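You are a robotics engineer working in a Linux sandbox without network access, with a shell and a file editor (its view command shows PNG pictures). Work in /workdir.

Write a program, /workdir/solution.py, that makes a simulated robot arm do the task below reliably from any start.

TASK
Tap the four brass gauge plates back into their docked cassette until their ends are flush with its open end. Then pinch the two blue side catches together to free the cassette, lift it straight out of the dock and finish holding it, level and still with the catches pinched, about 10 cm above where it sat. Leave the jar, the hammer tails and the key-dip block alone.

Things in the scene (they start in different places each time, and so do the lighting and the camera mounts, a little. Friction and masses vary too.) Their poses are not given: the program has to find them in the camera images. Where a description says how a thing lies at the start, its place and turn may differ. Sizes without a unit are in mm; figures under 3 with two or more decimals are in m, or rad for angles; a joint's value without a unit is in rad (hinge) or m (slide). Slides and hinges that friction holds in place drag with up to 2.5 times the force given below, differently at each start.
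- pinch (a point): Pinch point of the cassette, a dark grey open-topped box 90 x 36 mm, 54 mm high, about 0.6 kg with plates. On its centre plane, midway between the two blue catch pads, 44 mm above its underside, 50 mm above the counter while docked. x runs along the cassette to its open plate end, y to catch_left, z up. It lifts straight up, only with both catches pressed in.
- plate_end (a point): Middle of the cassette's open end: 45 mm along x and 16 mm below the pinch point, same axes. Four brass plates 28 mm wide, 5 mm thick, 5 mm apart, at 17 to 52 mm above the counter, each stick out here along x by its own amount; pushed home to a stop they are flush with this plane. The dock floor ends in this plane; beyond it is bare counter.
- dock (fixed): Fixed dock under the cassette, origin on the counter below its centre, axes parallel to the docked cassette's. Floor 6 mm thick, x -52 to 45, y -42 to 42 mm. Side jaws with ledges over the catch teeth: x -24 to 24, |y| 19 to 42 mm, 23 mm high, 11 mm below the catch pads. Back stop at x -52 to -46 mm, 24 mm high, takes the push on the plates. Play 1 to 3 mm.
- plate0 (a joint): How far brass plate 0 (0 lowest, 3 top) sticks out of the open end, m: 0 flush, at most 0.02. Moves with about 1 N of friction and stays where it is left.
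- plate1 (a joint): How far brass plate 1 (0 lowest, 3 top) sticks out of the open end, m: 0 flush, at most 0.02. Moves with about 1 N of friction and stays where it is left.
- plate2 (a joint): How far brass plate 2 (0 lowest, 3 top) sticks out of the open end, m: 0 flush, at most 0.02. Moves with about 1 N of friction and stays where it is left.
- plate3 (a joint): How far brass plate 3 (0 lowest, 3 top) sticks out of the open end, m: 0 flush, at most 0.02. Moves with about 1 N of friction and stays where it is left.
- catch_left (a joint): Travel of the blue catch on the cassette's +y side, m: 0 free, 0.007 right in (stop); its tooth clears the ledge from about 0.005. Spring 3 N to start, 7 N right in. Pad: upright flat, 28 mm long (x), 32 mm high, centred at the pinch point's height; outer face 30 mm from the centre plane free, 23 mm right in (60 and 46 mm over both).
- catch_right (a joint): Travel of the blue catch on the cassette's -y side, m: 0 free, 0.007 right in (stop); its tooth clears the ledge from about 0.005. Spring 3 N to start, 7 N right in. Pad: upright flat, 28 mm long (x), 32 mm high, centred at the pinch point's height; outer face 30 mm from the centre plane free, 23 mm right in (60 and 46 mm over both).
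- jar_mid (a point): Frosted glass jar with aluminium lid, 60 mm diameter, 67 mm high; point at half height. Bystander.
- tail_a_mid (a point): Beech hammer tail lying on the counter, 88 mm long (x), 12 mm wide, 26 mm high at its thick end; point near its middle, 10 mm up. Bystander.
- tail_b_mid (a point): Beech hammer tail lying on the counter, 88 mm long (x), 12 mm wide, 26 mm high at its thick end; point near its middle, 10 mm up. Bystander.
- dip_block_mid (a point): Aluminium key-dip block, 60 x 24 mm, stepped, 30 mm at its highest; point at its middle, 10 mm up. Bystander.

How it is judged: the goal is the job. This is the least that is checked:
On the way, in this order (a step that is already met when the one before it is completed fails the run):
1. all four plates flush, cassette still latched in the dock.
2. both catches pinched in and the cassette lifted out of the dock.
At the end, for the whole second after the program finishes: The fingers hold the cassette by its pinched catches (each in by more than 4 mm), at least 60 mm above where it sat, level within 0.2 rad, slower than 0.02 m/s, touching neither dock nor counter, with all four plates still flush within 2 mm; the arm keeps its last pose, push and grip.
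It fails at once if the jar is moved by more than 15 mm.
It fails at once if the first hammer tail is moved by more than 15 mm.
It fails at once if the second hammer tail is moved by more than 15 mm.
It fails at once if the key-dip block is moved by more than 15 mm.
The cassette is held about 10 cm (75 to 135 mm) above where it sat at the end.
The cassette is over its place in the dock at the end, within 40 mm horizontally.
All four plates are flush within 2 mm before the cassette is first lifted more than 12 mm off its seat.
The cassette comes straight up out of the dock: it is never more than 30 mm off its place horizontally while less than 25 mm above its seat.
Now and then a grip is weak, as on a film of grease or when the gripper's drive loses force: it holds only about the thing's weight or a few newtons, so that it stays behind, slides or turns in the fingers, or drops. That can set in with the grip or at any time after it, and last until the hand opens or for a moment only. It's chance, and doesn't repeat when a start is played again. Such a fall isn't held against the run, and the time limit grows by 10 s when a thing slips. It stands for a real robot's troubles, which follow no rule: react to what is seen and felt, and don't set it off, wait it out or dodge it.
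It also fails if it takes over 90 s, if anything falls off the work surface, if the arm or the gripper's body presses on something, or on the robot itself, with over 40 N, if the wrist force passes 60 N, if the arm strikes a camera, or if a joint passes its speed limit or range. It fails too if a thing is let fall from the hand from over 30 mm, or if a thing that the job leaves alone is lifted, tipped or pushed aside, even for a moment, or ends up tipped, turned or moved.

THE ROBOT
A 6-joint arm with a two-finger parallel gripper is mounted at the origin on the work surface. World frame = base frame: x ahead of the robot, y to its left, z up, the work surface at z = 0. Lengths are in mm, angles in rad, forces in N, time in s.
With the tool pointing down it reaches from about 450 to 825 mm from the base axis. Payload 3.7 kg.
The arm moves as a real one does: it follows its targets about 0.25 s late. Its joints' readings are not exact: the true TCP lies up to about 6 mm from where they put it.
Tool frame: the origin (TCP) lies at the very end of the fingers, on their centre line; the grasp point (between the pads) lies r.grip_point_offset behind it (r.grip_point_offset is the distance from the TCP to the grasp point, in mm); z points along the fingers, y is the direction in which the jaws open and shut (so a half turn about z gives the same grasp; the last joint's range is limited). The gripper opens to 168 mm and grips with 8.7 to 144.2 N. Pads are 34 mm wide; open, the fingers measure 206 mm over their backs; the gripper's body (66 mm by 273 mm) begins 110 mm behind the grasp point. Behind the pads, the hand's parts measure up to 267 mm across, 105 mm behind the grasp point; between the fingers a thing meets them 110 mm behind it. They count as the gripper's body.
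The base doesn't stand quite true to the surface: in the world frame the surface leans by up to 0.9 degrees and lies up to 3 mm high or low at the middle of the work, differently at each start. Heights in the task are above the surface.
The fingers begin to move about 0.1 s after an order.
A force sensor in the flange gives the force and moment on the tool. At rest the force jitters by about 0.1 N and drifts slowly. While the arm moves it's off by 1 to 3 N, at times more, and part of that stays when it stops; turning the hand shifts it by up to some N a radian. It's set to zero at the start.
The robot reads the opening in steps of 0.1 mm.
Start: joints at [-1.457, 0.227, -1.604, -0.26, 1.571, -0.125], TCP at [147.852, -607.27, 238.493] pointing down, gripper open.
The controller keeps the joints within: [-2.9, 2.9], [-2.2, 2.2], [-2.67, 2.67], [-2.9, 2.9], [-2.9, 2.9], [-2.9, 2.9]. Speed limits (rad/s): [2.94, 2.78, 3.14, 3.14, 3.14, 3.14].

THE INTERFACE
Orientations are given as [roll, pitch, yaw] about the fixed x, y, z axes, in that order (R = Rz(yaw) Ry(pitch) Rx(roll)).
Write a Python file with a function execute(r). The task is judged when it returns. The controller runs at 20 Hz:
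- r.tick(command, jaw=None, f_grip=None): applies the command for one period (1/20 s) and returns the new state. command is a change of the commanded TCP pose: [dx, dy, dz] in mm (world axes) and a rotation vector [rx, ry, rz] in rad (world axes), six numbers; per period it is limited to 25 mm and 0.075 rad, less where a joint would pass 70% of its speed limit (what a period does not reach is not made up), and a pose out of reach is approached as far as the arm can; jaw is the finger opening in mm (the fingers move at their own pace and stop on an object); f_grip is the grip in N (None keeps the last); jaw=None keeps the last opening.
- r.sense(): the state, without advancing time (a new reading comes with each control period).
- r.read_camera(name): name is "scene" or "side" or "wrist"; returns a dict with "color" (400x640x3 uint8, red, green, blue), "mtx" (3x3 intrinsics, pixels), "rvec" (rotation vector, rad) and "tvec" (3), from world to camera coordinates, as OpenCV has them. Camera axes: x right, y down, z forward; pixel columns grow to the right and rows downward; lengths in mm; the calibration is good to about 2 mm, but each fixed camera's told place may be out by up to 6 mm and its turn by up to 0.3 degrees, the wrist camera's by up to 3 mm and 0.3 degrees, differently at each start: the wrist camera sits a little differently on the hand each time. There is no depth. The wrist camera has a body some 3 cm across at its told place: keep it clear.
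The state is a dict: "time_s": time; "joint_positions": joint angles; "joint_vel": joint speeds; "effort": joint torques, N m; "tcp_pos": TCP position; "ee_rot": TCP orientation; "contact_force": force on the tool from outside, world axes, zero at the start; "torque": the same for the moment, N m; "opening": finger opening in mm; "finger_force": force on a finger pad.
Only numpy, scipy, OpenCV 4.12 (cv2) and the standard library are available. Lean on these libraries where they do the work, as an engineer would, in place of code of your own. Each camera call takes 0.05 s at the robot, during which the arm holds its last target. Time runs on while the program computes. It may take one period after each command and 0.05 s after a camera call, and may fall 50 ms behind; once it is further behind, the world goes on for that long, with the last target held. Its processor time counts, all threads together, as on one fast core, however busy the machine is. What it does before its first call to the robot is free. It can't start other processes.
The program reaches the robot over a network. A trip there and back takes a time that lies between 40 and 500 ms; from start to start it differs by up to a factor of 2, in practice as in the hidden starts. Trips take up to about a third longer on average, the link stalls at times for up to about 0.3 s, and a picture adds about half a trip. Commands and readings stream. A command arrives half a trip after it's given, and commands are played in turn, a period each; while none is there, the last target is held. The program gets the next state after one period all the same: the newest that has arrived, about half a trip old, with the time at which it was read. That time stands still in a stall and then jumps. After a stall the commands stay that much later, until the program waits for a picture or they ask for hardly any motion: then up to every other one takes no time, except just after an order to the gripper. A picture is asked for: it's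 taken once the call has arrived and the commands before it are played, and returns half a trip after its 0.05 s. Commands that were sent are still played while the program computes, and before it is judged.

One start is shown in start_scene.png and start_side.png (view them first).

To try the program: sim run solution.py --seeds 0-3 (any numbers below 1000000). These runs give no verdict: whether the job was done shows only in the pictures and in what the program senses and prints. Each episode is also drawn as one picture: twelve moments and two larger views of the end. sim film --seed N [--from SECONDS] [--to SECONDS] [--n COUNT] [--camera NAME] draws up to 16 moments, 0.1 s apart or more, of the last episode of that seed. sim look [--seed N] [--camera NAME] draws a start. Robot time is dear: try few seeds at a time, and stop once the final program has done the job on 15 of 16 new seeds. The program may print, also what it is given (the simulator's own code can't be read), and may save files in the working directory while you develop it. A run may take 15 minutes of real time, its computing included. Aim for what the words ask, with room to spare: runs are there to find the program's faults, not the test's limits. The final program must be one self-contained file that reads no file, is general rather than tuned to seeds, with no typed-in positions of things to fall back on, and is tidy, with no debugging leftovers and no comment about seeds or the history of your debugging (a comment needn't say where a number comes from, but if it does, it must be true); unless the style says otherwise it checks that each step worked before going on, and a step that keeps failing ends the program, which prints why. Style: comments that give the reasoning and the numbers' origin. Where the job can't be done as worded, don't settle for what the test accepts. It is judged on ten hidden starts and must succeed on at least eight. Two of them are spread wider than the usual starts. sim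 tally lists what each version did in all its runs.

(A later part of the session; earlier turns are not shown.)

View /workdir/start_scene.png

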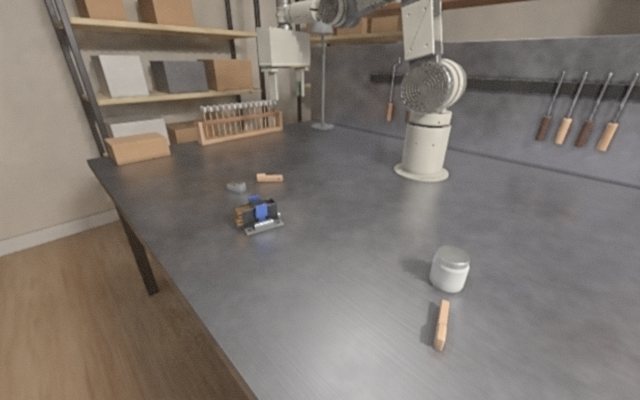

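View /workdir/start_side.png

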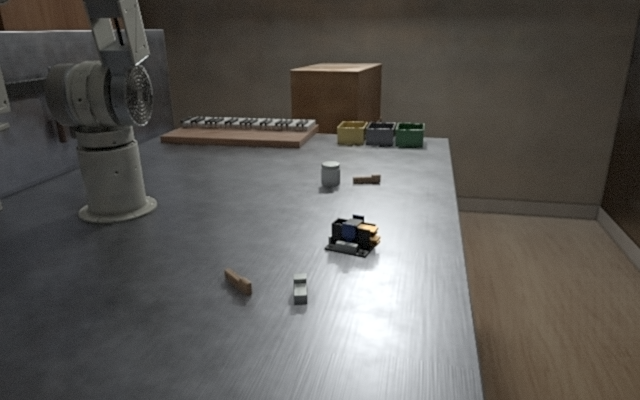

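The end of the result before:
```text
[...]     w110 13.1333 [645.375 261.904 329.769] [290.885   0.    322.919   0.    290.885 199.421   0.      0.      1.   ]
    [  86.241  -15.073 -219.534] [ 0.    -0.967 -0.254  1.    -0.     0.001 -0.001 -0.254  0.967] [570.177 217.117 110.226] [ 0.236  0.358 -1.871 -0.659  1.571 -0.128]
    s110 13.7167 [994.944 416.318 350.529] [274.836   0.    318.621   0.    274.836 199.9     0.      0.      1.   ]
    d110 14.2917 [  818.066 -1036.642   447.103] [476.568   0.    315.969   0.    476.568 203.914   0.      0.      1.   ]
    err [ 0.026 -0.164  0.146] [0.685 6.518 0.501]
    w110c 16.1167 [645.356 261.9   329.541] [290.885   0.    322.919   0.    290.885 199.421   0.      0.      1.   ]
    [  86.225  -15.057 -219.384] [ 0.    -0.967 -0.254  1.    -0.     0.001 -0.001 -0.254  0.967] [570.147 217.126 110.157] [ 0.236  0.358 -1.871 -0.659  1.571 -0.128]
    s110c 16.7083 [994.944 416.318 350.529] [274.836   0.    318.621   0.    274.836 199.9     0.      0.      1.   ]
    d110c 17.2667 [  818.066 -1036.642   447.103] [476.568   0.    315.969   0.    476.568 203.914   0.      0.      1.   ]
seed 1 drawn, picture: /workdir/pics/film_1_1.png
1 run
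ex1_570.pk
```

```bash
cd /workdir; python3 -c "
import cv2,numpy as np,pickle
o=pickle.load(open('d/ex1_570.pk','rb'))
I=[o[k][0]['color'][...,::-1] for k in ['w200','w110','w110c','s110','s110c','d110c']]
cv2.imwrite('m.png',np.vstack([np.hstack(I[0:2]),np.hstack(I[2:4]),np.hstack(I[4:6])]))"
```

View /workdir/m.png

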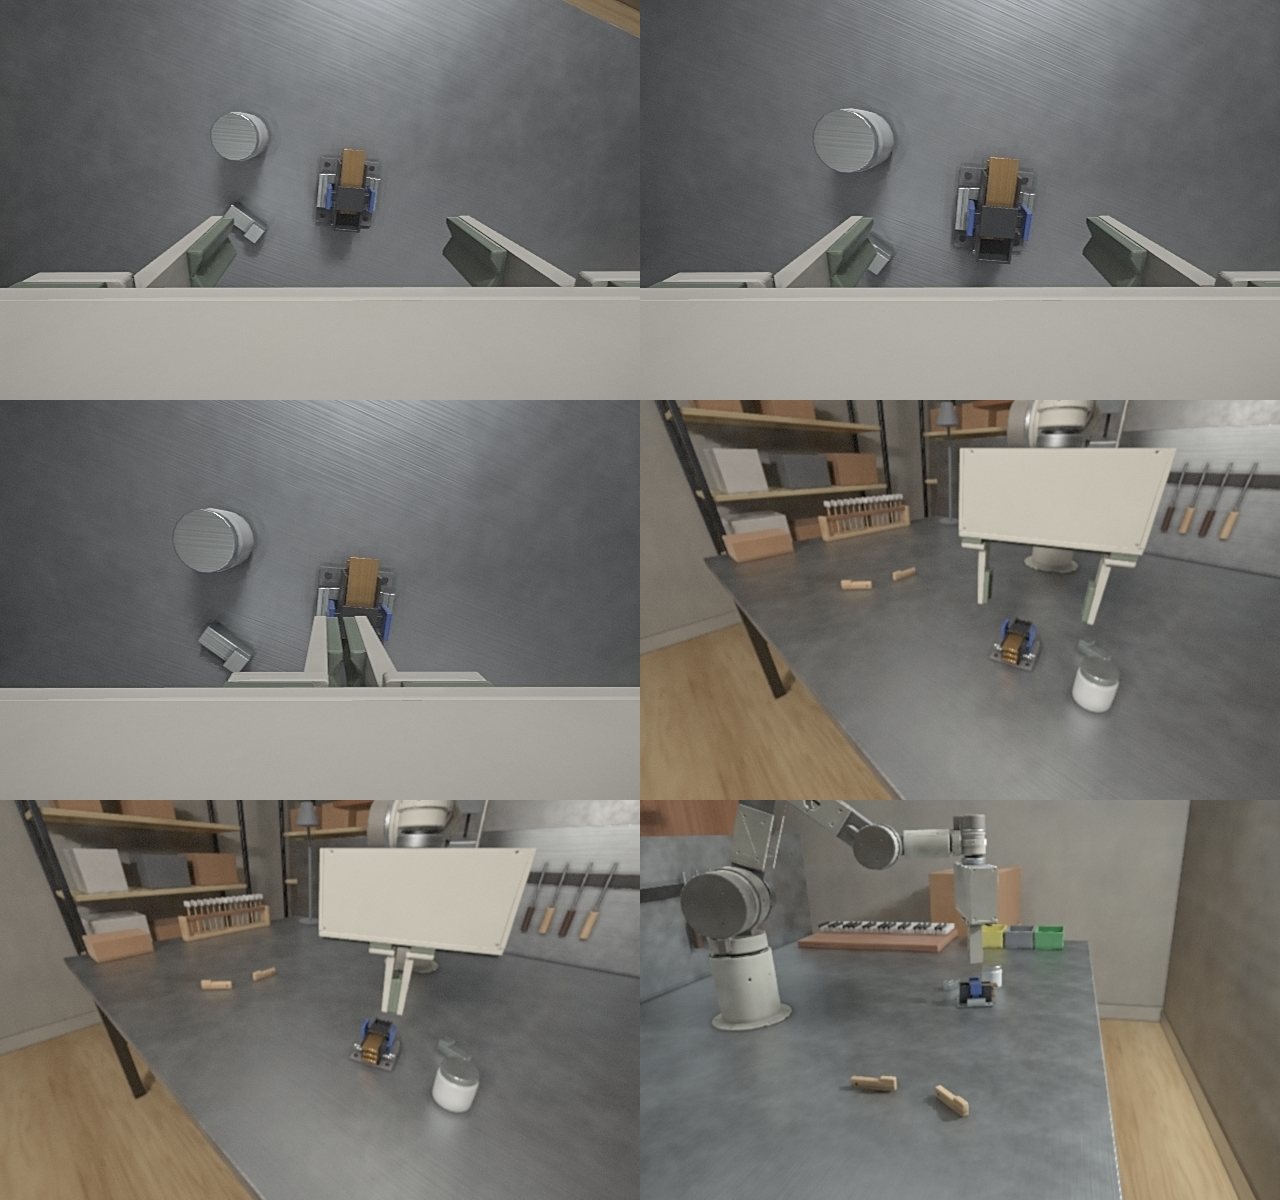

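```bash
cd /workdir; python3 -c "
import cv2,numpy as np,pickle
o=pickle.load(open('d/ex1_570.pk','rb'))
def cr(k,x,y,w=130):
    return cv2.resize(o[k][0]['color'][y-w//2:y+w//2,x-w//2:x+w//2,::-1],(600,600),interpolation=cv2.INTER_CUBIC)
I=[cr('w110',356,210),cr('w110c',345,235),cr('w200',220,240),cr('s110c',385,215,150),cr('d110c',335,165,110),cr('s110',365,215,120)]
cv2.imwrite('m.png',np.vstack([np.hstack(I[0:3]),np.hstack(I[3:6])]))"
```

View /workdir/m.png

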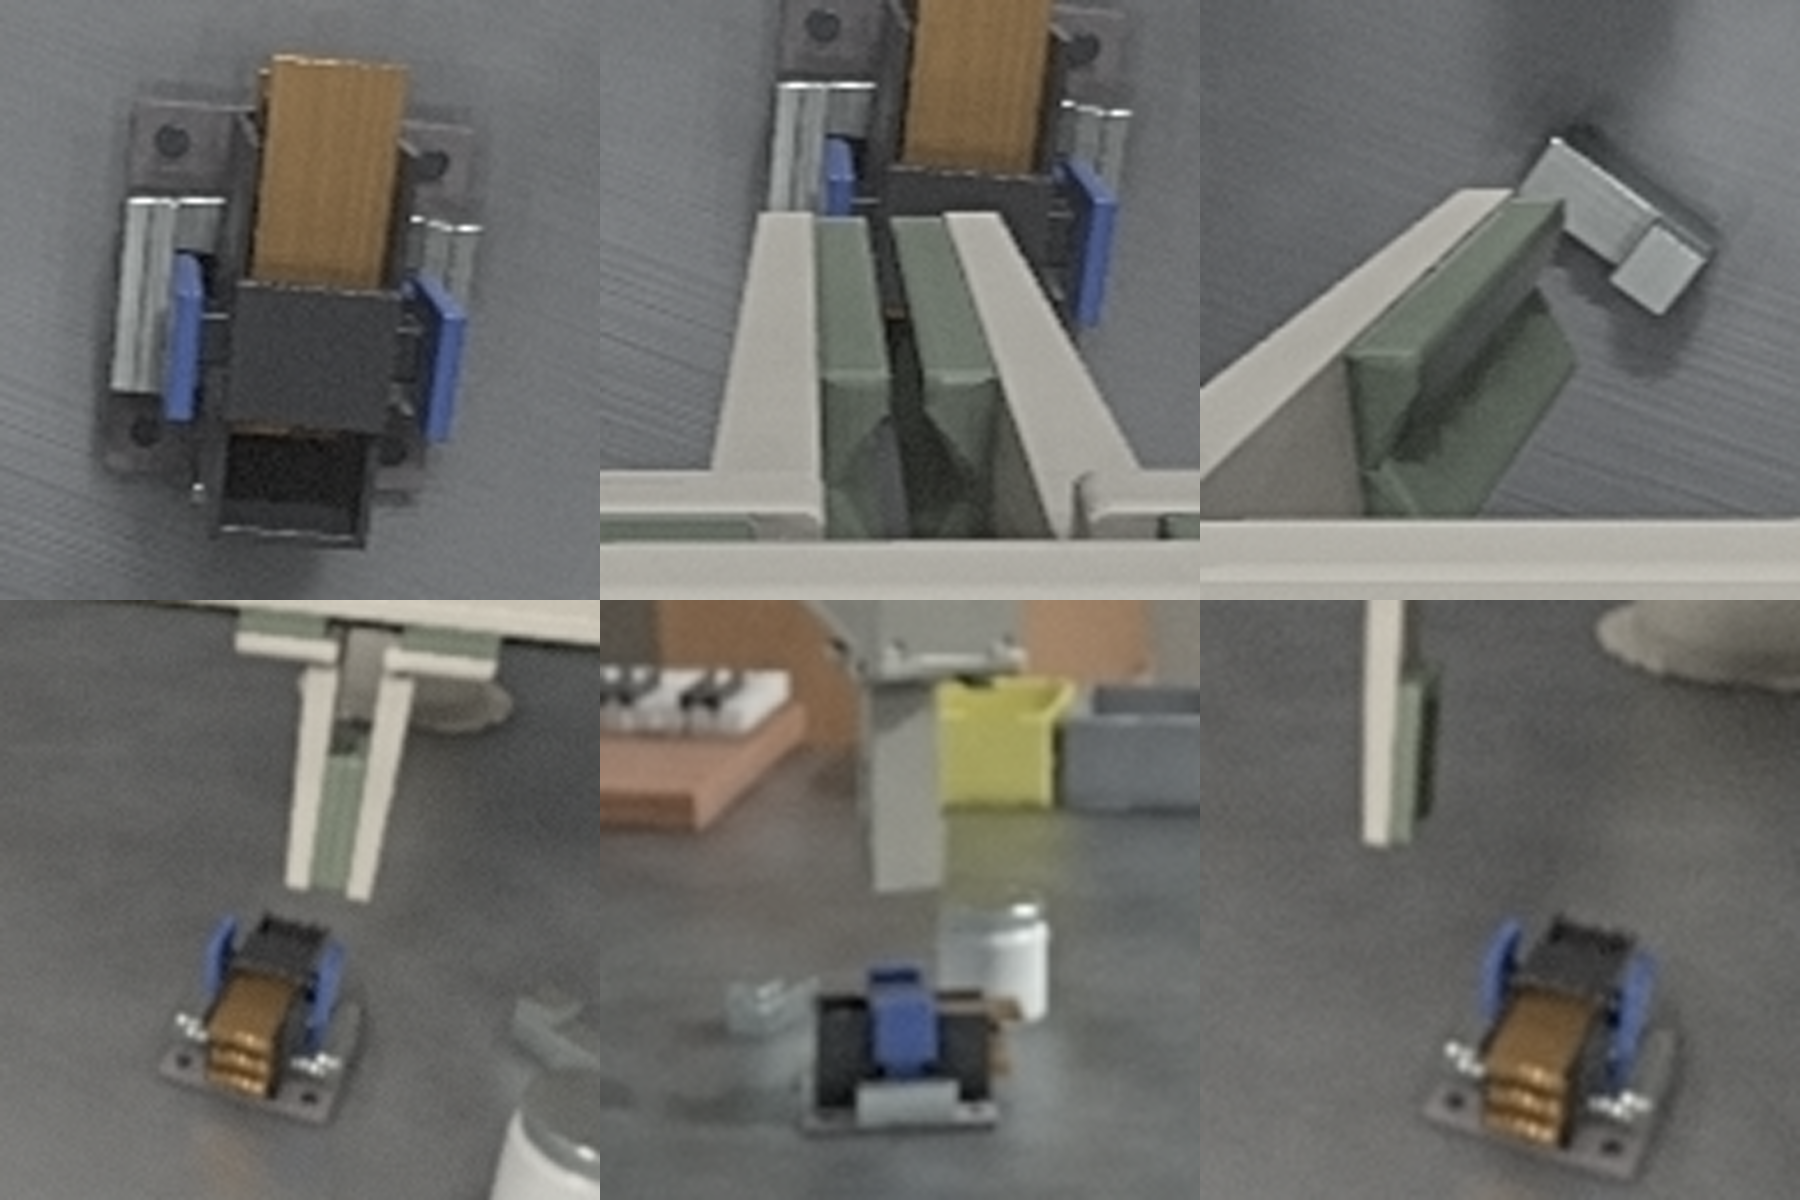

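```bash
cd /workdir; cat > ex2.py <<'E'
import numpy as np, cv2, pickle, time
from scipy.spatial.transform import Rotation as Ro
np.set_printoptions(precision=2,suppress=True,linewidth=150)
def execute(r):
    out={}; log=[]
    s=r.sense()
    st={'p':np.array(s['tcp_pos'],float),'R':Ro.from_euler('xyz',s['ee_rot']),'tag':''}
    def tick(c=[0]*6,**k):
        s=r.tick(list(c),**k); st['p']=st['p']+np.array(c[:3]); log.append((st['tag'],st['p'].copy(),s)); return s
    def snap(n,tag):
        c=r.read_camera(n); out[tag]=(c,r.sense()); return c
    def bp(c,m,z):
        R=cv2.Rodrigues(np.array(c['rvec'],float))[0]; C=-R.T@np.array(c['tvec']).ravel()
        v,u=np.nonzero(m); d=(R.T@np.linalg.solve(c['mtx'],np.array([u,v,u*0+1.]))).T
        return C+d*((z-C[2])/d[:,2:])
    def blue(c):
        im=c['color'].astype(int); return (im[...,2]-im[...,0]>25)&(im[...,2]>1.5*im[...,0])&(im[...,2]>1.3*im[...,1])
    def brass(c):
        im=c['color'].astype(int); return (im[...,0]-im[...,2]>30)&(im[...,0]>1.7*im[...,2])
    def move(p,R=None,v=300,w=12,**k):
        if R is None:R=st['R']
        p=np.array(p,float);dr=(R*st['R'].inv()).as_rotvec(); dp=p-st['p']
        n=int(max(np.linalg.norm(dp)/v,np.linalg.norm(dr)/0.8)*20*1.5)+4
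        f=np.diff(0.5-0.5*np.cos(np.linspace(0,np.pi,n+1)))
        for a in f: tick(list(dp*a)+list(dr*a),**k)
        for _ in range(w): s=tick()
        st['R']=R
    def down(y,t=0): return Ro.from_euler('xyz',[np.pi,t,y])
    c=snap('scene','scene'); P=np.median(bp(c,blue(c),50),0)
    a0=np.arctan2(st['p'][1],st['p'][0]); a1=np.arctan2(P[1],P[0]); a=(a0+a1)/2
    move([620*np.cos(a),620*np.sin(a),238],down(a),w=0)
    move([P[0]-40,P[1],130],down(a1),jaw=100)
    for i in range(2):
        c=snap('wrist','a%d'%i); B=bp(c,blue(c),62); G=bp(c,brass(c),52); G=G[np.linalg.norm(G-B.mean(0),axis=1)<80]
        ex=np.linalg.svd(G[:,:2]-G[:,:2].mean(0),full_matrices=False)[2][0]; ex*=np.sign(ex@(G.mean(0)-B.mean(0))[:2]); yaw=np.arctan2(ex[1],ex[0])
        X=np.array([*ex,0]);Y=np.array([-ex[1],ex[0],0]);Z=np.array([0,0,1.])
        O=X*(np.percentile(B@X,1)+14)+Y*(np.percentile(B@Y,2)+np.percentile(B@Y,98))/2
        print(O,yaw)
        move(O-X*50+Y*15*-1+Z*85,down(yaw))
    snap('wrist','a2')
    move(O+X*10-Y*15+Z*85);snap('wrist','a3')
    move(O-X*40-Y*120+Z*100);snap('wrist','a4')
    move(O-X*110-Y*15+Z*100);snap('wrist','a5')
    move(O+X*95+Z*100,jaw=0,f_grip=40,w=0); move(O+X*95+Z*14)
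    snap('wrist','closed');snap('side','side_closed');snap('scene','scene_closed')
    st['tag']='touch'
    f0=r.sense()['contact_force']
    for i in range(300):
        s=tick([0,0,-0.12,0,0,0])
        if s['contact_force'][2]-f0[2]>8: break
    for _ in range(20): s=tick()
    z=s['tcp_pos'][2]; print('table',z,st['p'],s['contact_force']-f0)
    st['tag']='up'
    move(O+X*95+Z*(z+11)); st['tag']='push'
    move(O+X*70+Z*(z+11),v=25,w=0)
    f0=log[-60][2]['contact_force']
    for i in range(150):
        s=tick([*(-X*0.1),0,0,0])
        if (s['contact_force']-f0)@X>20: break
    for _ in range(20): s=tick()
    print('end',(s['tcp_pos']-O)@X,(st['p']-O)@X,s['contact_force']-f0)
    snap('side','side_push');snap('wrist','wrist_push')
    st['tag']='back'
    move(O+X*75+Z*(z+11),w=0); move(O+X*75+Z*90,w=0); move(O-X*50-Y*15+Z*90,jaw=80);snap('wrist','b0')
    move(O+Z*90);snap('wrist','b1');st['tag']='desc'
    move(O+Z*(z+33),v=60);snap('wrist','b2');st['tag']='close'
    for _ in range(40): tick(jaw=30,f_grip=14)
    snap('wrist','b3');st['tag']='close2'
    for _ in range(20): s=tick(jaw=30,f_grip=30)
    st['tag']='lift'
    if s['opening']<48:
        move(O+Z*(z+45),v=15);move(O+Z*(z+133),v=80,w=20)
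    snap('wrist','b4');snap('side','side_end');snap('scene','scene_end')
    pickle.dump((out,log,O,X,Y,z),open('d/ex2_%d.pk'%int(P[0]),'wb'))
E
sim run ex2.py --seeds 2; ls d
```

```text
seed 2: ran (49.58 s, 0.06 s of it while the program computed)
  peaks (forces smoothed over 0.04 s; joint_speed as a share of its limit): {'wrist_N': 57.5, 'joint_speed': 0.25}
  printed:
    [549.6  -73.14   0.  ] -0.41454149089060216
    [548.03 -71.98   0.  ] -0.524033614840787
    table -2.251260936899979 [ 630.28 -119.51   -4.12] [-35.85   7.7   44.62]
    end 70.22500119897295 69.90000000000032 [ 35.69 -10.04 -41.31]
seed 2 drawn, picture: /workdir/pics/film_2_2.png
1 run
ex1_570.pk
ex2_571.pk
```

```bash
cd /workdir; cat > pl.py <<'E'
import cv2,numpy as np,pickle,sys
np.set_printoptions(precision=2,suppress=True,linewidth=170)
o,log,O,X,Y,z=pickle.load(open(sys.argv[1],'rb'))
T=np.array([X,Y,[0,0,1]])
for i,(t,p,s) in enumerate(log):
    if t and (i%4==0 or (t=='touch' and s['tcp_pos'][2]<0)): print(i,t,'%.2f'%s['time_s'],T@(p-O),T@(s['tcp_pos']-O),T@s['contact_force'],T@s['torque'],'%.1f %.1f'%(s['opening'],s['finger_force']))
E
python3 pl.py d/ex2_571.pk
```

View /workdir/pics/film_2_2.png

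```text
272 touch 18.30 [95.    0.   13.76] [95.25 -0.38 14.52] [-0.54  0.93  0.17] [-0.   -0.01 -0.02] 0.5 0.0
276 touch 18.47 [95.    0.   13.28] [95.26 -0.37 14.54] [-0.57  0.84  0.68] [ 0.   -0.   -0.01] 0.5 0.0
280 touch 18.68 [95.   0.  12.8] [95.29 -0.36 14.49] [-0.21  0.65  0.13] [ 0. -0.  0.] 0.5 0.0
284 touch 18.88 [95.    0.   12.32] [95.31 -0.37 14.13] [-0.34  0.99 -0.17] [ 0.   -0.   -0.01] 0.5 0.0
288 touch 18.97 [95.    0.   11.84] [95.27 -0.38 13.93] [-0.51  1.41 -0.04] [ 0.01 -0.   -0.01] 0.5 0.0
292 touch 19.28 [95.    0.   11.36] [95.24 -0.4  13.21] [-0.97  1.11 -0.01] [ 0.    0.   -0.01] 0.5 0.0
296 touch 19.48 [95.    0.   10.88] [95.26 -0.38 12.94] [-0.84  1.14 -0.07] [ 0.01 -0.01 -0.01] 0.5 0.0
300 touch 19.68 [95.   0.  10.4] [95.26 -0.38 12.52] [-0.67  0.89  0.16] [-0.01 -0.01 -0.01] 0.5 0.0
304 touch 19.88 [95.    0.    9.92] [95.27 -0.38 12.05] [-0.87  0.98  0.35] [-0.   -0.   -0.01] 0.5 0.0
308 touch 20.08 [95.    0.    9.44] [95.26 -0.38 11.58] [-0.5   1.22 -0.03] [ 0.   -0.   -0.01] 0.5 0.0
312 touch 20.27 [95.    0.    8.96] [95.26 -0.38 11.14] [-0.68  1.11 -0.39] [ 0.    0.   -0.01] 0.5 0.0
316 touch 20.48 [95.    0.    8.48] [95.27 -0.39 10.65] [-0.37  0.97  0.05] [ 0.01 -0.01 -0.01] 0.5 0.0
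320 touch 20.69 [95.  0.  8.] [95.28 -0.38 10.14] [-0.58  1.18 -0.37] [ 0.   -0.   -0.01] 0.5 0.0
324 touch 20.89 [95.    0.    7.52] [95.26 -0.38  9.63] [-0.56  0.82 -0.07] [ 0.   -0.   -0.01] 0.5 0.0
328 touch 21.08 [95.    0.    7.04] [95.27 -0.38  9.19] [-0.52  1.45 -0.02] [ 0.01  0.   -0.01] 0.5 0.0
332 touch 21.27 [95.    0.    6.56] [95.26 -0.39  8.74] [-0.59  0.8   0.03] [ 0.   -0.   -0.01] 0.5 0.0
336 touch 21.48 [95.    0.    6.08] [95.26 -0.38  8.22] [-0.71  1.    0.16] [ 0.   -0.   -0.01] 0.5 0.0
340 touch 21.69 [95.   0.   5.6] [95.27 -0.39  7.73] [-0.49  1.08  0.11] [ 0.01 -0.01 -0.01] 0.5 0.0
344 touch 21.90 [95.    0.    5.12] [95.26 -0.38  7.22] [-0.3   0.77  0.1 ] [ 0.   -0.   -0.01] 0.5 0.0
348 touch 22.08 [95.    0.    4.64] [95.27 -0.38  6.79] [-0.18  1.12  0.13] [ 0.01  0.   -0.01] 0.5 0.0
352 touch 22.28 [95.    0.    4.16] [95.26 -0.38  6.31] [-0.57  0.89  0.55] [-0.  0. -0.] 0.5 0.0
356 touch 22.50 [95.    0.    3.68] [95.27 -0.37  5.79] [-0.49  0.44  0.09] [-0.  0. -0.] 0.5 0.0
360 touch 22.68 [95.   0.   3.2] [95.25 -0.38  5.35] [0.11 0.7  0.12] [-0.   -0.   -0.01] 0.5 0.0
364 touch 22.90 [95.    0.    2.72] [95.28 -0.38  4.8 ] [-0.47  0.6   0.35] [-0.    0.   -0.01] 0.5 0.0
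368 touch 23.10 [95.    0.    2.24] [95.25 -0.39  4.07] [-0.39  1.    0.34] [ 0.  0. -0.] 0.5 0.0
372 touch 23.30 [95.    0.    1.76] [95.25 -0.38  3.51] [-0.31  0.86  0.6 ] [-0.   -0.01 -0.  ] 0.5 0.0
376 touch 23.50 [95.    0.    1.28] [95.27 -0.39  3.04] [-0.82  0.52  0.96] [-0.01 -0.   -0.01] 0.5 0.0
380 touch 23.70 [95.   0.   0.8] [95.26 -0.37  2.59] [-0.55  0.66  0.92] [ 0.    0.   -0.01] 0.5 0.0
384 touch 23.86 [95.    0.    0.32] [95.25 -0.38  2.21] [-0.69  0.58  0.7 ] [-0.    0.   -0.01] 0.5 0.0
388 touch 24.09 [95.    0.   -0.16] [95.26 -0.38  1.71] [-0.78  1.03  0.68] [-0.01  0.   -0.01] 0.5 0.0
392 touch 24.24 [95.    0.   -0.64] [95.26 -0.38  1.29] [-0.46  1.04  0.7 ] [-0.01 -0.01 -0.01] 0.5 0.0
396 touch 24.48 [95.    0.   -1.12] [95.26 -0.38  0.7 ] [-0.28  0.74  0.76] [-0.01 -0.01 -0.  ] 0.5 0.0
400 touch 24.69 [95.   0.  -1.6] [95.26 -0.38  0.18] [-0.17  0.65  0.81] [-0.01 -0.   -0.01] 0.5 0.0
402 touch 24.80 [95.    0.   -1.84] [95.26 -0.39 -0.08] [-0.35  1.03  0.49] [-0.01 -0.01 -0.01] 0.5 0.0
403 touch 24.85 [95.    0.   -1.96] [95.27 -0.38 -0.19] [-0.51  0.59  0.54] [-0.01 -0.   -0.  ] 0.5 0.0
404 touch 24.88 [95.    0.   -2.08] [95.26 -0.38 -0.28] [-0.49  1.04  0.68] [-0.01  0.   -0.  ] 0.5 0.0
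405 touch 24.93 [95.   0.  -2.2] [95.25 -0.39 -0.41] [-0.44  0.82  0.59] [-0.01 -0.   -0.01] 0.5 0.0
406 touch 25.00 [95.    0.   -2.32] [95.26 -0.37 -0.54] [-0.65  1.18  0.72] [-0.01  0.   -0.  ] 0.5 0.0
407 touch 25.04 [95.    0.   -2.44] [95.26 -0.39 -0.64] [-0.48  1.11  0.63] [-0.  0. -0.] 0.5 0.0
408 touch 25.06 [95.    0.   -2.56] [95.25 -0.38 -0.68] [-0.28  0.66  0.61] [-0.   -0.   -0.01] 0.5 0.0
409 touch 25.06 [95.    0.   -2.68] [95.25 -0.38 -0.68] [-0.28  0.66  0.61] [-0.   -0.   -0.01] 0.5 0.0
410 touch 25.18 [95.   0.  -2.8] [95.26 -0.37 -0.94] [-0.41  0.78  0.03] [-0.  0. -0.] 0.5 0.0
411 touch 25.23 [95.    0.   -2.92] [95.27 -0.38 -1.07] [-0.2   0.94  0.59] [-0.01  0.    0.  ] 0.5 0.0
412 touch 25.30 [95.    0.   -3.04] [95.26 -0.38 -1.25] [-0.37  0.89  0.05] [-0.  0. -0.] 0.5 0.0
413 touch 25.34 [95.    0.   -3.16] [95.25 -0.38 -1.34] [-0.09  0.44  0.13] [-0.    0.   -0.01] 0.5 0.0
414 touch 25.39 [95.    0.   -3.28] [95.25 -0.38 -1.44] [-0.38  1.07  0.34] [-0.    0.   -0.01] 0.5 0.0
415 touch 25.44 [95.   0.  -3.4] [95.25 -0.38 -1.55] [-0.47  0.97  0.39] [-0.01 -0.   -0.  ] 0.5 0.0
416 touch 25.49 [95.    0.   -3.52] [95.27 -0.38 -1.66] [-0.41  0.45  0.46] [-0.01  0.   -0.  ] 0.5 0.0
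417 touch 25.54 [95.    0.   -3.64] [95.28 -0.38 -1.79] [-0.52  0.63  0.66] [ 0.   -0.   -0.01] 0.5 0.0
418 touch 25.58 [95.    0.   -3.76] [95.27 -0.37 -1.91] [-0.36  0.85  0.69] [ 0. -0. -0.] 0.5 0.0
419 touch 25.63 [95.    0.   -3.88] [95.25 -0.38 -2.06] [-0.17  0.73  0.53] [-0.01 -0.   -0.01] 0.5 0.0
420 touch 25.69 [95.  0. -4.] [95.3  -0.38 -2.13] [-5.22 -0.92  7.84] [-0.32  1.5   0.08] 0.5 3.6
421 touch 25.75 [95.    0.   -4.12] [95.32 -0.37 -2.14] [-9.31 -2.17 11.62] [-0.56  2.55  0.14] 0.5 5.5
422 touch 25.80 [95.    0.   -4.12] [95.33 -0.35 -2.15] [-10.45  -2.33  13.78] [-0.69  3.01  0.15] 0.5 6.6
423 touch 25.84 [95.    0.   -4.12] [95.32 -0.37 -2.18] [-12.9   -2.85  16.57] [-0.86  3.71  0.19] 0.5 8.2
424 touch 25.89 [95.    0.   -4.12] [95.34 -0.36 -2.18] [-16.26  -3.86  20.78] [-1.1   4.66  0.22] 0.5 10.2
425 touch 25.95 [95.    0.   -4.12] [95.35 -0.36 -2.19] [-19.51  -4.95  24.57] [-1.34  5.61  0.27] 0.5 12.3
426 touch 25.98 [95.    0.   -4.12] [95.35 -0.35 -2.21] [-21.32  -5.8   26.96] [-1.47  6.11  0.28] 0.5 13.4
427 touch 26.01 [95.    0.   -4.12] [95.37 -0.36 -2.2 ] [-22.61  -6.13  28.36] [-1.56  6.48  0.29] 0.5 14.1
428 touch 26.08 [95.    0.   -4.12] [95.38 -0.36 -2.23] [-26.57  -7.88  33.98] [-1.87  7.68  0.34] 0.5 16.7
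429 touch 26.13 [95.    0.   -4.12] [95.38 -0.35 -2.24] [-29.33  -8.07  36.97] [-2.05  8.38  0.37] 0.5 18.2
430 touch 26.19 [95.    0.   -4.12] [95.39 -0.35 -2.24] [-30.82  -8.96  39.33] [-2.18  8.94  0.38] 0.5 19.4
431 touch 26.24 [95.    0.   -4.12] [95.4  -0.36 -2.25] [-31.91  -9.11  40.5 ] [-2.27  9.27  0.4 ] 0.5 20.1
432 touch 26.29 [95.    0.   -4.12] [95.4  -0.34 -2.25] [-33.25  -9.56  41.93] [-2.33  9.54  0.41] 0.5 20.7
433 touch 26.32 [95.    0.   -4.12] [95.41 -0.37 -2.25] [-33.93  -9.69  42.44] [-2.36  9.67  0.42] 0.5 20.9
434 touch 26.37 [95.    0.   -4.12] [95.4  -0.35 -2.25] [-34.07 -10.02  42.46] [-2.4   9.81  0.42] 0.5 21.2
435 touch 26.37 [95.    0.   -4.12] [95.4  -0.35 -2.25] [-34.07 -10.02  42.46] [-2.4   9.81  0.42] 0.5 21.2
436 touch 26.37 [95.    0.   -4.12] [95.4  -0.35 -2.25] [-34.07 -10.02  42.46] [-2.4   9.81  0.42] 0.5 21.2
437 touch 26.52 [95.    0.   -4.12] [95.41 -0.36 -2.25] [-34.98 -10.16  43.98] [-2.47 10.08  0.44] 0.5 21.8
438 touch 26.60 [95.    0.   -4.12] [95.4  -0.35 -2.26] [-35.13 -10.27  44.14] [-2.48 10.13  0.44] 0.5 21.9
439 touch 26.63 [95.    0.   -4.12] [95.41 -0.34 -2.26] [-35.24 -10.32  44.39] [-2.49 10.15  0.44] 0.5 21.9
440 touch 26.68 [95.    0.   -4.12] [95.41 -0.35 -2.26] [-35.38 -10.52  44.65] [-2.5  10.17  0.43] 0.5 22.0
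441 touch 26.75 [95.    0.   -4.12] [95.42 -0.36 -2.25] [-35.27 -10.45  44.63] [-2.5  10.18  0.43] 0.5 22.0
444 up 26.89 [95.   0.   4.3] [95.39 -0.33 -2.27] [-35.45 -10.29  44.72] [-2.51 10.21  0.44] 0.5 22.0
448 up 27.09 [95.    0.    8.75] [95.4  -0.34 -2.27] [-35.36 -10.75  44.57] [-2.5  10.21  0.44] 0.5 22.0
452 up 27.30 [95.    0.    8.75] [94.3  -0.58 -0.57] [-0.46  0.83 -0.76] [-0.    0.02 -0.01] 0.5 0.0
456 up 27.50 [95.    0.    8.75] [95.08 -0.41  6.71] [-0.1   0.9   0.04] [ 0.   -0.   -0.01] 0.5 0.0
460 push 27.70 [94.79  0.    8.75] [95.03 -0.42  8.31] [-0.35  0.49  0.01] [ 0.01  0.01 -0.01] 0.5 0.0
464 push 27.88 [93.13  0.    8.75] [95.03 -0.43  8.68] [-0.28  0.69 -0.07] [ 0.01 -0.01 -0.01] 0.5 0.0
468 push 28.10 [90.03  0.    8.75] [95.25 -0.38  9.23] [-0.42  0.89  0.06] [ 0.01 -0.   -0.01] 0.5 0.0
472 push 28.29 [85.92  0.    8.75] [94.75 -0.49  9.57] [-0.36  0.66 -0.02] [ 0.01 -0.01 -0.  ] 0.5 0.0
476 push 28.50 [81.35  0.    8.75] [92.23 -0.97  9.32] [0.04 1.1  0.15] [-0.02 -0.01 -0.  ] 0.5 0.0
480 push 28.71 [76.93  0.    8.75] [88.78 -0.61  9.37] [0.86 0.68 0.16] [0.   0.01 0.  ] 0.5 0.0
484 push 28.90 [73.26  0.    8.75] [84.98 -0.4   9.28] [-0.39  0.94  0.15] [-0.   -0.01  0.  ] 0.5 0.0
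488 push 29.09 [70.84  0.    8.75] [80.86 -0.36  9.31] [-0.15  0.67 -0.57] [0. 0. 0.] 0.5 0.0
492 push 29.27 [70.    0.    8.75] [77.16 -0.35  9.39] [ 1.23  0.67 -0.75] [ 0.01 -0.29  0.01] 0.5 0.5
496 push 29.48 [69.9   0.    8.75] [73.82 -0.4   9.42] [1.32 1.02 0.13] [-0.06 -0.36  0.01] 0.5 0.7
500 push 29.65 [69.9   0.    8.75] [71.86 -0.39  9.44] [2.25 0.09 0.28] [-0.11 -0.57  0.02] 0.5 1.1
504 push 29.89 [69.9   0.    8.75] [70.64 -0.4   9.38] [ 1.54 -0.32  0.33] [-0.19 -0.55  0.02] 0.5 1.1
508 push 30.10 [69.9   0.    8.75] [70.35 -0.4   9.34] [ 1.78 -0.07  0.57] [-0.23 -0.55  0.03] 0.5 1.1
512 push 30.28 [69.9   0.    8.75] [70.25 -0.39  9.32] [ 1.75 -0.04  0.91] [-0.22 -0.55  0.03] 0.5 1.1
516 back 31.63 [74.25  0.    8.75] [70.17 -0.39  9.3 ] [ 1.6  -0.09  0.85] [-0.25 -0.55  0.03] 0.5 1.1
520 back 31.84 [75.   -0.   20.65] [70.16 -0.38  9.28] [ 1.77 -0.49  0.89] [-0.25 -0.55  0.03] 0.5 1.1
524 back 32.04 [75.   -0.   59.89] [71.19  0.    9.52] [-0.84  0.73  0.22] [ 0.01  0.02 -0.01] 0.5 0.0
528 back 32.24 [75.   -0.   88.62] [72.27  0.03 11.61] [-0.65  0.61 -1.88] [ 0.01 -0.01 -0.  ] 0.5 0.0
532 back 32.44 [64.47 -1.26 90.  ] [74.28 -0.12 35.94] [-1.17  1.53 -1.19] [ 0.   -0.02 -0.01] 0.5 0.0
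536 back 32.64 [24.69 -6.04 90.  ] [76.72  0.41 69.93] [-0.94  1.14  0.07] [ 0.01 -0.01 -0.01] 0.5 0.0
540 back 32.83 [-22.22 -11.67  90.  ] [73.42 -0.32 85.44] [0.52 1.25 1.52] [ 0.05 -0.17 -0.01] 14.9 0.0
544 back 33.02 [-48.8  -14.86  90.  ] [50.33 -4.09 86.94] [ 0.53  0.84 -0.09] [ 0.   -0.12 -0.  ] 44.3 0.0
548 back 33.23 [-50. -15.  90.] [10.58 -8.54 89.69] [ 0.19  0.44 -0.63] [0.   0.01 0.  ] 75.8 0.0
552 back 33.42 [-50. -15.  90.] [-23.1  -12.34  91.26] [-1.09  0.81  0.18] [-0.02  0.16 -0.01] 79.9 0.0
556 back 33.61 [-50. -15.  90.] [-41.28 -14.46  91.52] [-0.77  0.8   0.58] [-0.01  0.1   0.  ] 80.0 0.0
560 back 34.31 [-37.5  -11.25  90.  ] [-49.67 -15.34  90.42] [-0.13  0.92 -0.54] [ 0.01  0.   -0.01] 80.0 0.0
564 back 34.47 [-5.85 -1.75 90.  ] [-49.72 -15.36  90.47] [ 0.23  1.15 -0.04] [ 0. -0.  0.] 80.0 0.0
568 back 34.69 [ 0.  0. 90.] [-43.   -13.34  91.75] [-0.94  1.14 -0.77] [-0.    0.04 -0.01] 80.0 0.0
572 back 34.91 [ 0.  0. 90.] [-26.36  -8.37  90.67] [-1.48  0.61 -0.48] [-0.01  0.03 -0.01] 80.0 0.0
576 back 35.07 [ 0.  0. 90.] [-11.62  -3.96  89.82] [-0.06  0.81 -0.89] [ 0.04 -0.12 -0.01] 80.0 0.0
580 desc 35.76 [ 0.    0.   89.46] [ 0.09 -0.4  90.65] [-0.33  0.56 -0.65] [ 0. -0. -0.] 80.0 0.0
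584 desc 35.95 [ 0.   0.  85.3] [ 0.21 -0.37 90.59] [-0.22  0.83 -0.39] [ 0.   -0.   -0.01] 80.0 0.0
588 desc 36.19 [ 0.    0.   77.56] [ 0.09 -0.39 90.2 ] [-0.68  0.97  0.31] [ 0.01  0.01 -0.01] 80.0 0.0
592 desc 36.39 [ 0.    0.   67.36] [ 1.11 -0.14 88.71] [-0.51  1.27 -0.01] [ 0.01 -0.03 -0.01] 80.0 0.0
596 desc 36.58 [ 0.    0.   56.16] [ 0.54 -0.29 82.76] [-0.35  1.25  0.45] [ 0.01  0.01 -0.01] 80.0 0.0
600 desc 36.79 [ 0.    0.   45.56] [ 0.37 -0.36 73.7 ] [-0.15  1.91  0.24] [ 0.   -0.01 -0.  ] 80.0 0.0
604 desc 36.99 [ 0.    0.   37.09] [ 0.28 -0.39 63.45] [-0.59  1.66  0.23] [-0.   -0.01 -0.  ] 80.0 0.0
608 desc 37.20 [ 0.    0.   31.95] [ 0.29 -0.38 52.6 ] [-0.49  0.39 -0.32] [-0. -0. -0.] 80.0 0.0
612 desc 37.40 [ 0.    0.   30.75] [ 0.21 -0.41 43.12] [-1.1   1.58  0.11] [-0.01 -0.   -0.01] 80.0 0.0
616 desc 37.59 [ 0.    0.   30.75] [ 0.17 -0.41 36.44] [0.03 0.56 0.48] [-0.01 -0.   -0.01] 80.0 0.0
620 desc 37.80 [ 0.    0.   30.75] [ 0.25 -0.41 32.82] [-0.1   1.04  0.64] [ 0.   -0.   -0.01] 80.0 0.0
624 close 38.42 [ 0.    0.   30.75] [ 0.3  -0.39 31.38] [-0.14  0.85  0.23] [ 0.   -0.   -0.01] 80.0 0.0
628 close 38.65 [ 0.    0.   30.75] [ 0.29 -0.4  31.33] [-0.34  1.01  0.02] [ 0.   -0.   -0.01] 80.0 0.0
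632 close 38.85 [ 0.    0.   30.75] [ 0.27 -0.39 31.29] [-0.34  0.85  0.11] [ 0. -0. -0.] 71.5 0.0
636 close 39.05 [ 0.    0.   30.75] [ 0.33  0.49 31.51] [-0.31  2.61  4.26] [ 0.39  0.17 -0.02] 46.4 13.8
640 close 39.23 [ 0.    0.   30.75] [ 0.34  0.47 31.52] [-1.13  2.86  4.96] [ 0.43  0.31 -0.02] 46.4 13.9
644 close 39.45 [ 0.    0.   30.75] [ 0.36  0.46 31.53] [-1.11  2.56  4.8 ] [ 0.44  0.3  -0.02] 46.4 13.9
648 close 39.59 [ 0.    0.   30.75] [ 0.36  0.46 31.55] [-1.29  2.9   4.68] [ 0.44  0.31 -0.02] 46.4 13.9
652 close 39.85 [ 0.    0.   30.75] [ 0.36  0.46 31.54] [-1.14  2.66  4.57] [ 0.44  0.31 -0.02] 46.4 14.0
656 close 40.05 [ 0.    0.   30.75] [ 0.34  0.47 31.52] [-1.5   2.51  4.65] [ 0.43  0.31 -0.02] 46.4 14.0
660 close 40.23 [ 0.    0.   30.75] [ 0.35  0.46 31.53] [-0.97  2.69  4.66] [ 0.44  0.31 -0.02] 46.4 13.9
664 close2 40.88 [ 0.    0.   30.75] [ 0.34  0.47 31.52] [-1.08  2.6   4.4 ] [ 0.43  0.31 -0.03] 46.4 14.0
668 close2 41.06 [ 0.    0.   30.75] [ 0.35  0.47 31.53] [-1.36  2.9   4.79] [ 0.44  0.31 -0.03] 46.4 13.9
672 close2 41.30 [ 0.    0.   30.75] [ 0.55  0.54 31.7 ] [-2.93  3.17  9.93] [0.49 0.82 0.07] 45.2 30.0
676 close2 41.48 [ 0.    0.   30.75] [ 0.55  0.53 31.7 ] [-3.41  3.5   9.83] [0.5  0.82 0.07] 45.2 30.0
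680 close2 41.71 [ 0.    0.   30.75] [ 0.56  0.54 31.7 ] [-3.24  3.32  9.99] [0.5  0.82 0.06] 45.2 30.0
684 lift 41.92 [ 0.    0.   30.79] [ 0.56  0.53 31.71] [-3.08  3.48 10.2 ] [0.5  0.82 0.07] 45.2 30.0
688 lift 42.12 [ 0.    0.   31.67] [ 0.56  0.53 31.69] [-3.12  3.28 10.2 ] [0.5  0.83 0.06] 45.2 30.0
692 lift 42.32 [ 0.    0.   33.56] [ 0.55  0.53 31.7 ] [-3.21  3.07  9.56] [0.49 0.83 0.06] 45.2 30.0
696 lift 42.48 [ 0.    0.   36.08] [ 0.56  0.53 31.72] [-3.1   2.97  9.04] [0.49 0.8  0.06] 45.2 30.0
700 lift 42.72 [ 0.    0.   38.73] [-0.08  0.47 32.35] [ 8.49  7.83 -7.2 ] [ 2.12 -2.63  0.11] 45.0 29.9
704 lift 42.90 [ 0.    0.   40.99] [-0.35  0.51 33.92] [10.55  8.05 -9.75] [ 2.24 -3.2   0.15] 45.0 29.9
708 lift 43.12 [ 0.    0.   42.41] [-0.4   0.49 36.56] [ 9.61  7.67 -9.17] [ 2.09 -3.09  0.14] 45.0 29.9
712 lift 43.32 [ 0.    0.   42.75] [-0.43  0.47 38.96] [ 9.1   6.8  -8.68] [ 1.93 -2.87  0.13] 45.0 29.9
716 lift 43.52 [ 0.    0.   42.75] [-0.46  0.46 40.86] [ 7.89  6.48 -7.98] [ 1.71 -2.7   0.13] 45.0 29.9
720 lift 43.71 [ 0.    0.   42.75] [-0.51  0.43 41.82] [ 8.24  5.98 -8.11] [ 1.54 -2.7   0.1 ] 45.0 29.9
724 lift 43.80 [ 0.    0.   42.91] [-0.52  0.41 42.  ] [ 8.42  6.2  -8.54] [ 1.54 -2.75  0.09] 45.0 29.9
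728 lift 44.06 [ 0.    0.   46.65] [-0.56  0.4  42.16] [ 8.63  6.07 -8.68] [ 1.58 -2.86  0.07] 45.0 29.9
732 lift 44.28 [ 0.    0.   54.98] [-0.58  0.39 42.2 ] [ 9.03  6.42 -9.03] [ 1.63 -2.93  0.08] 45.0 29.9
736 lift 44.51 [ 0.    0.   66.94] [-0.56 -0.29 43.7 ] [ 8.38  2.34 -7.37] [ 0.47 -2.69  0.04] 45.0 29.9
740 lift 44.71 [ 0.    0.   81.16] [-0.77 -0.88 48.69] [ 7.32  1.43 -7.29] [ 0.11 -2.45  0.09] 45.0 29.9
744 lift 44.90 [ 0.    0.   96.02] [-1.86 -1.05 56.68] [-1.46  0.14 -6.52] [-0.    0.09 -0.01] 45.0 29.9
748 lift 45.12 [  0.     0.   109.82] [ 0.01 -0.43 72.25] [-1.02  1.56 -5.54] [ 0.03  0.03 -0.01] 45.0 29.9
752 lift 45.30 [  0.     0.   120.98] [ 0.34 -0.27 85.53] [-1.09  1.5  -5.87] [ 0.02  0.05 -0.02] 45.0 29.9
756 lift 45.49 [  0.     0.   128.24] [ 0.47 -0.21 99.25] [-0.86  0.78 -6.63] [ 0.04  0.05 -0.01] 45.0 29.9
760 lift 45.68 [  0.     0.   130.75] [  0.54  -0.3  111.65] [ 0.11  0.36 -5.64] [ 0.02  0.04 -0.01] 45.0 29.9
764 lift 45.90 [  0.     0.   130.75] [  0.48  -0.33 122.36] [-0.75  0.13 -5.39] [ 0.02  0.04 -0.02] 45.0 29.9
768 lift 46.08 [  0.     0.   130.75] [  0.38  -0.35 127.66] [-0.3   0.9  -5.71] [ 0.03  0.05 -0.  ] 45.0 29.9
772 lift 46.29 [  0.     0.   130.75] [  0.19  -0.4  130.14] [-0.37  0.88 -6.11] [ 0.02  0.05 -0.01] 45.0 29.9
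776 lift 46.49 [  0.     0.   130.75] [  0.15  -0.4  130.78] [-0.42  1.2  -5.55] [ 0.02  0.04 -0.01] 45.0 29.9
780 lift 46.70 [  0.     0.   130.75] [  0.19  -0.35 131.11] [-0.16  1.28 -6.23] [ 0.02  0.05 -0.02] 45.0 29.9
```

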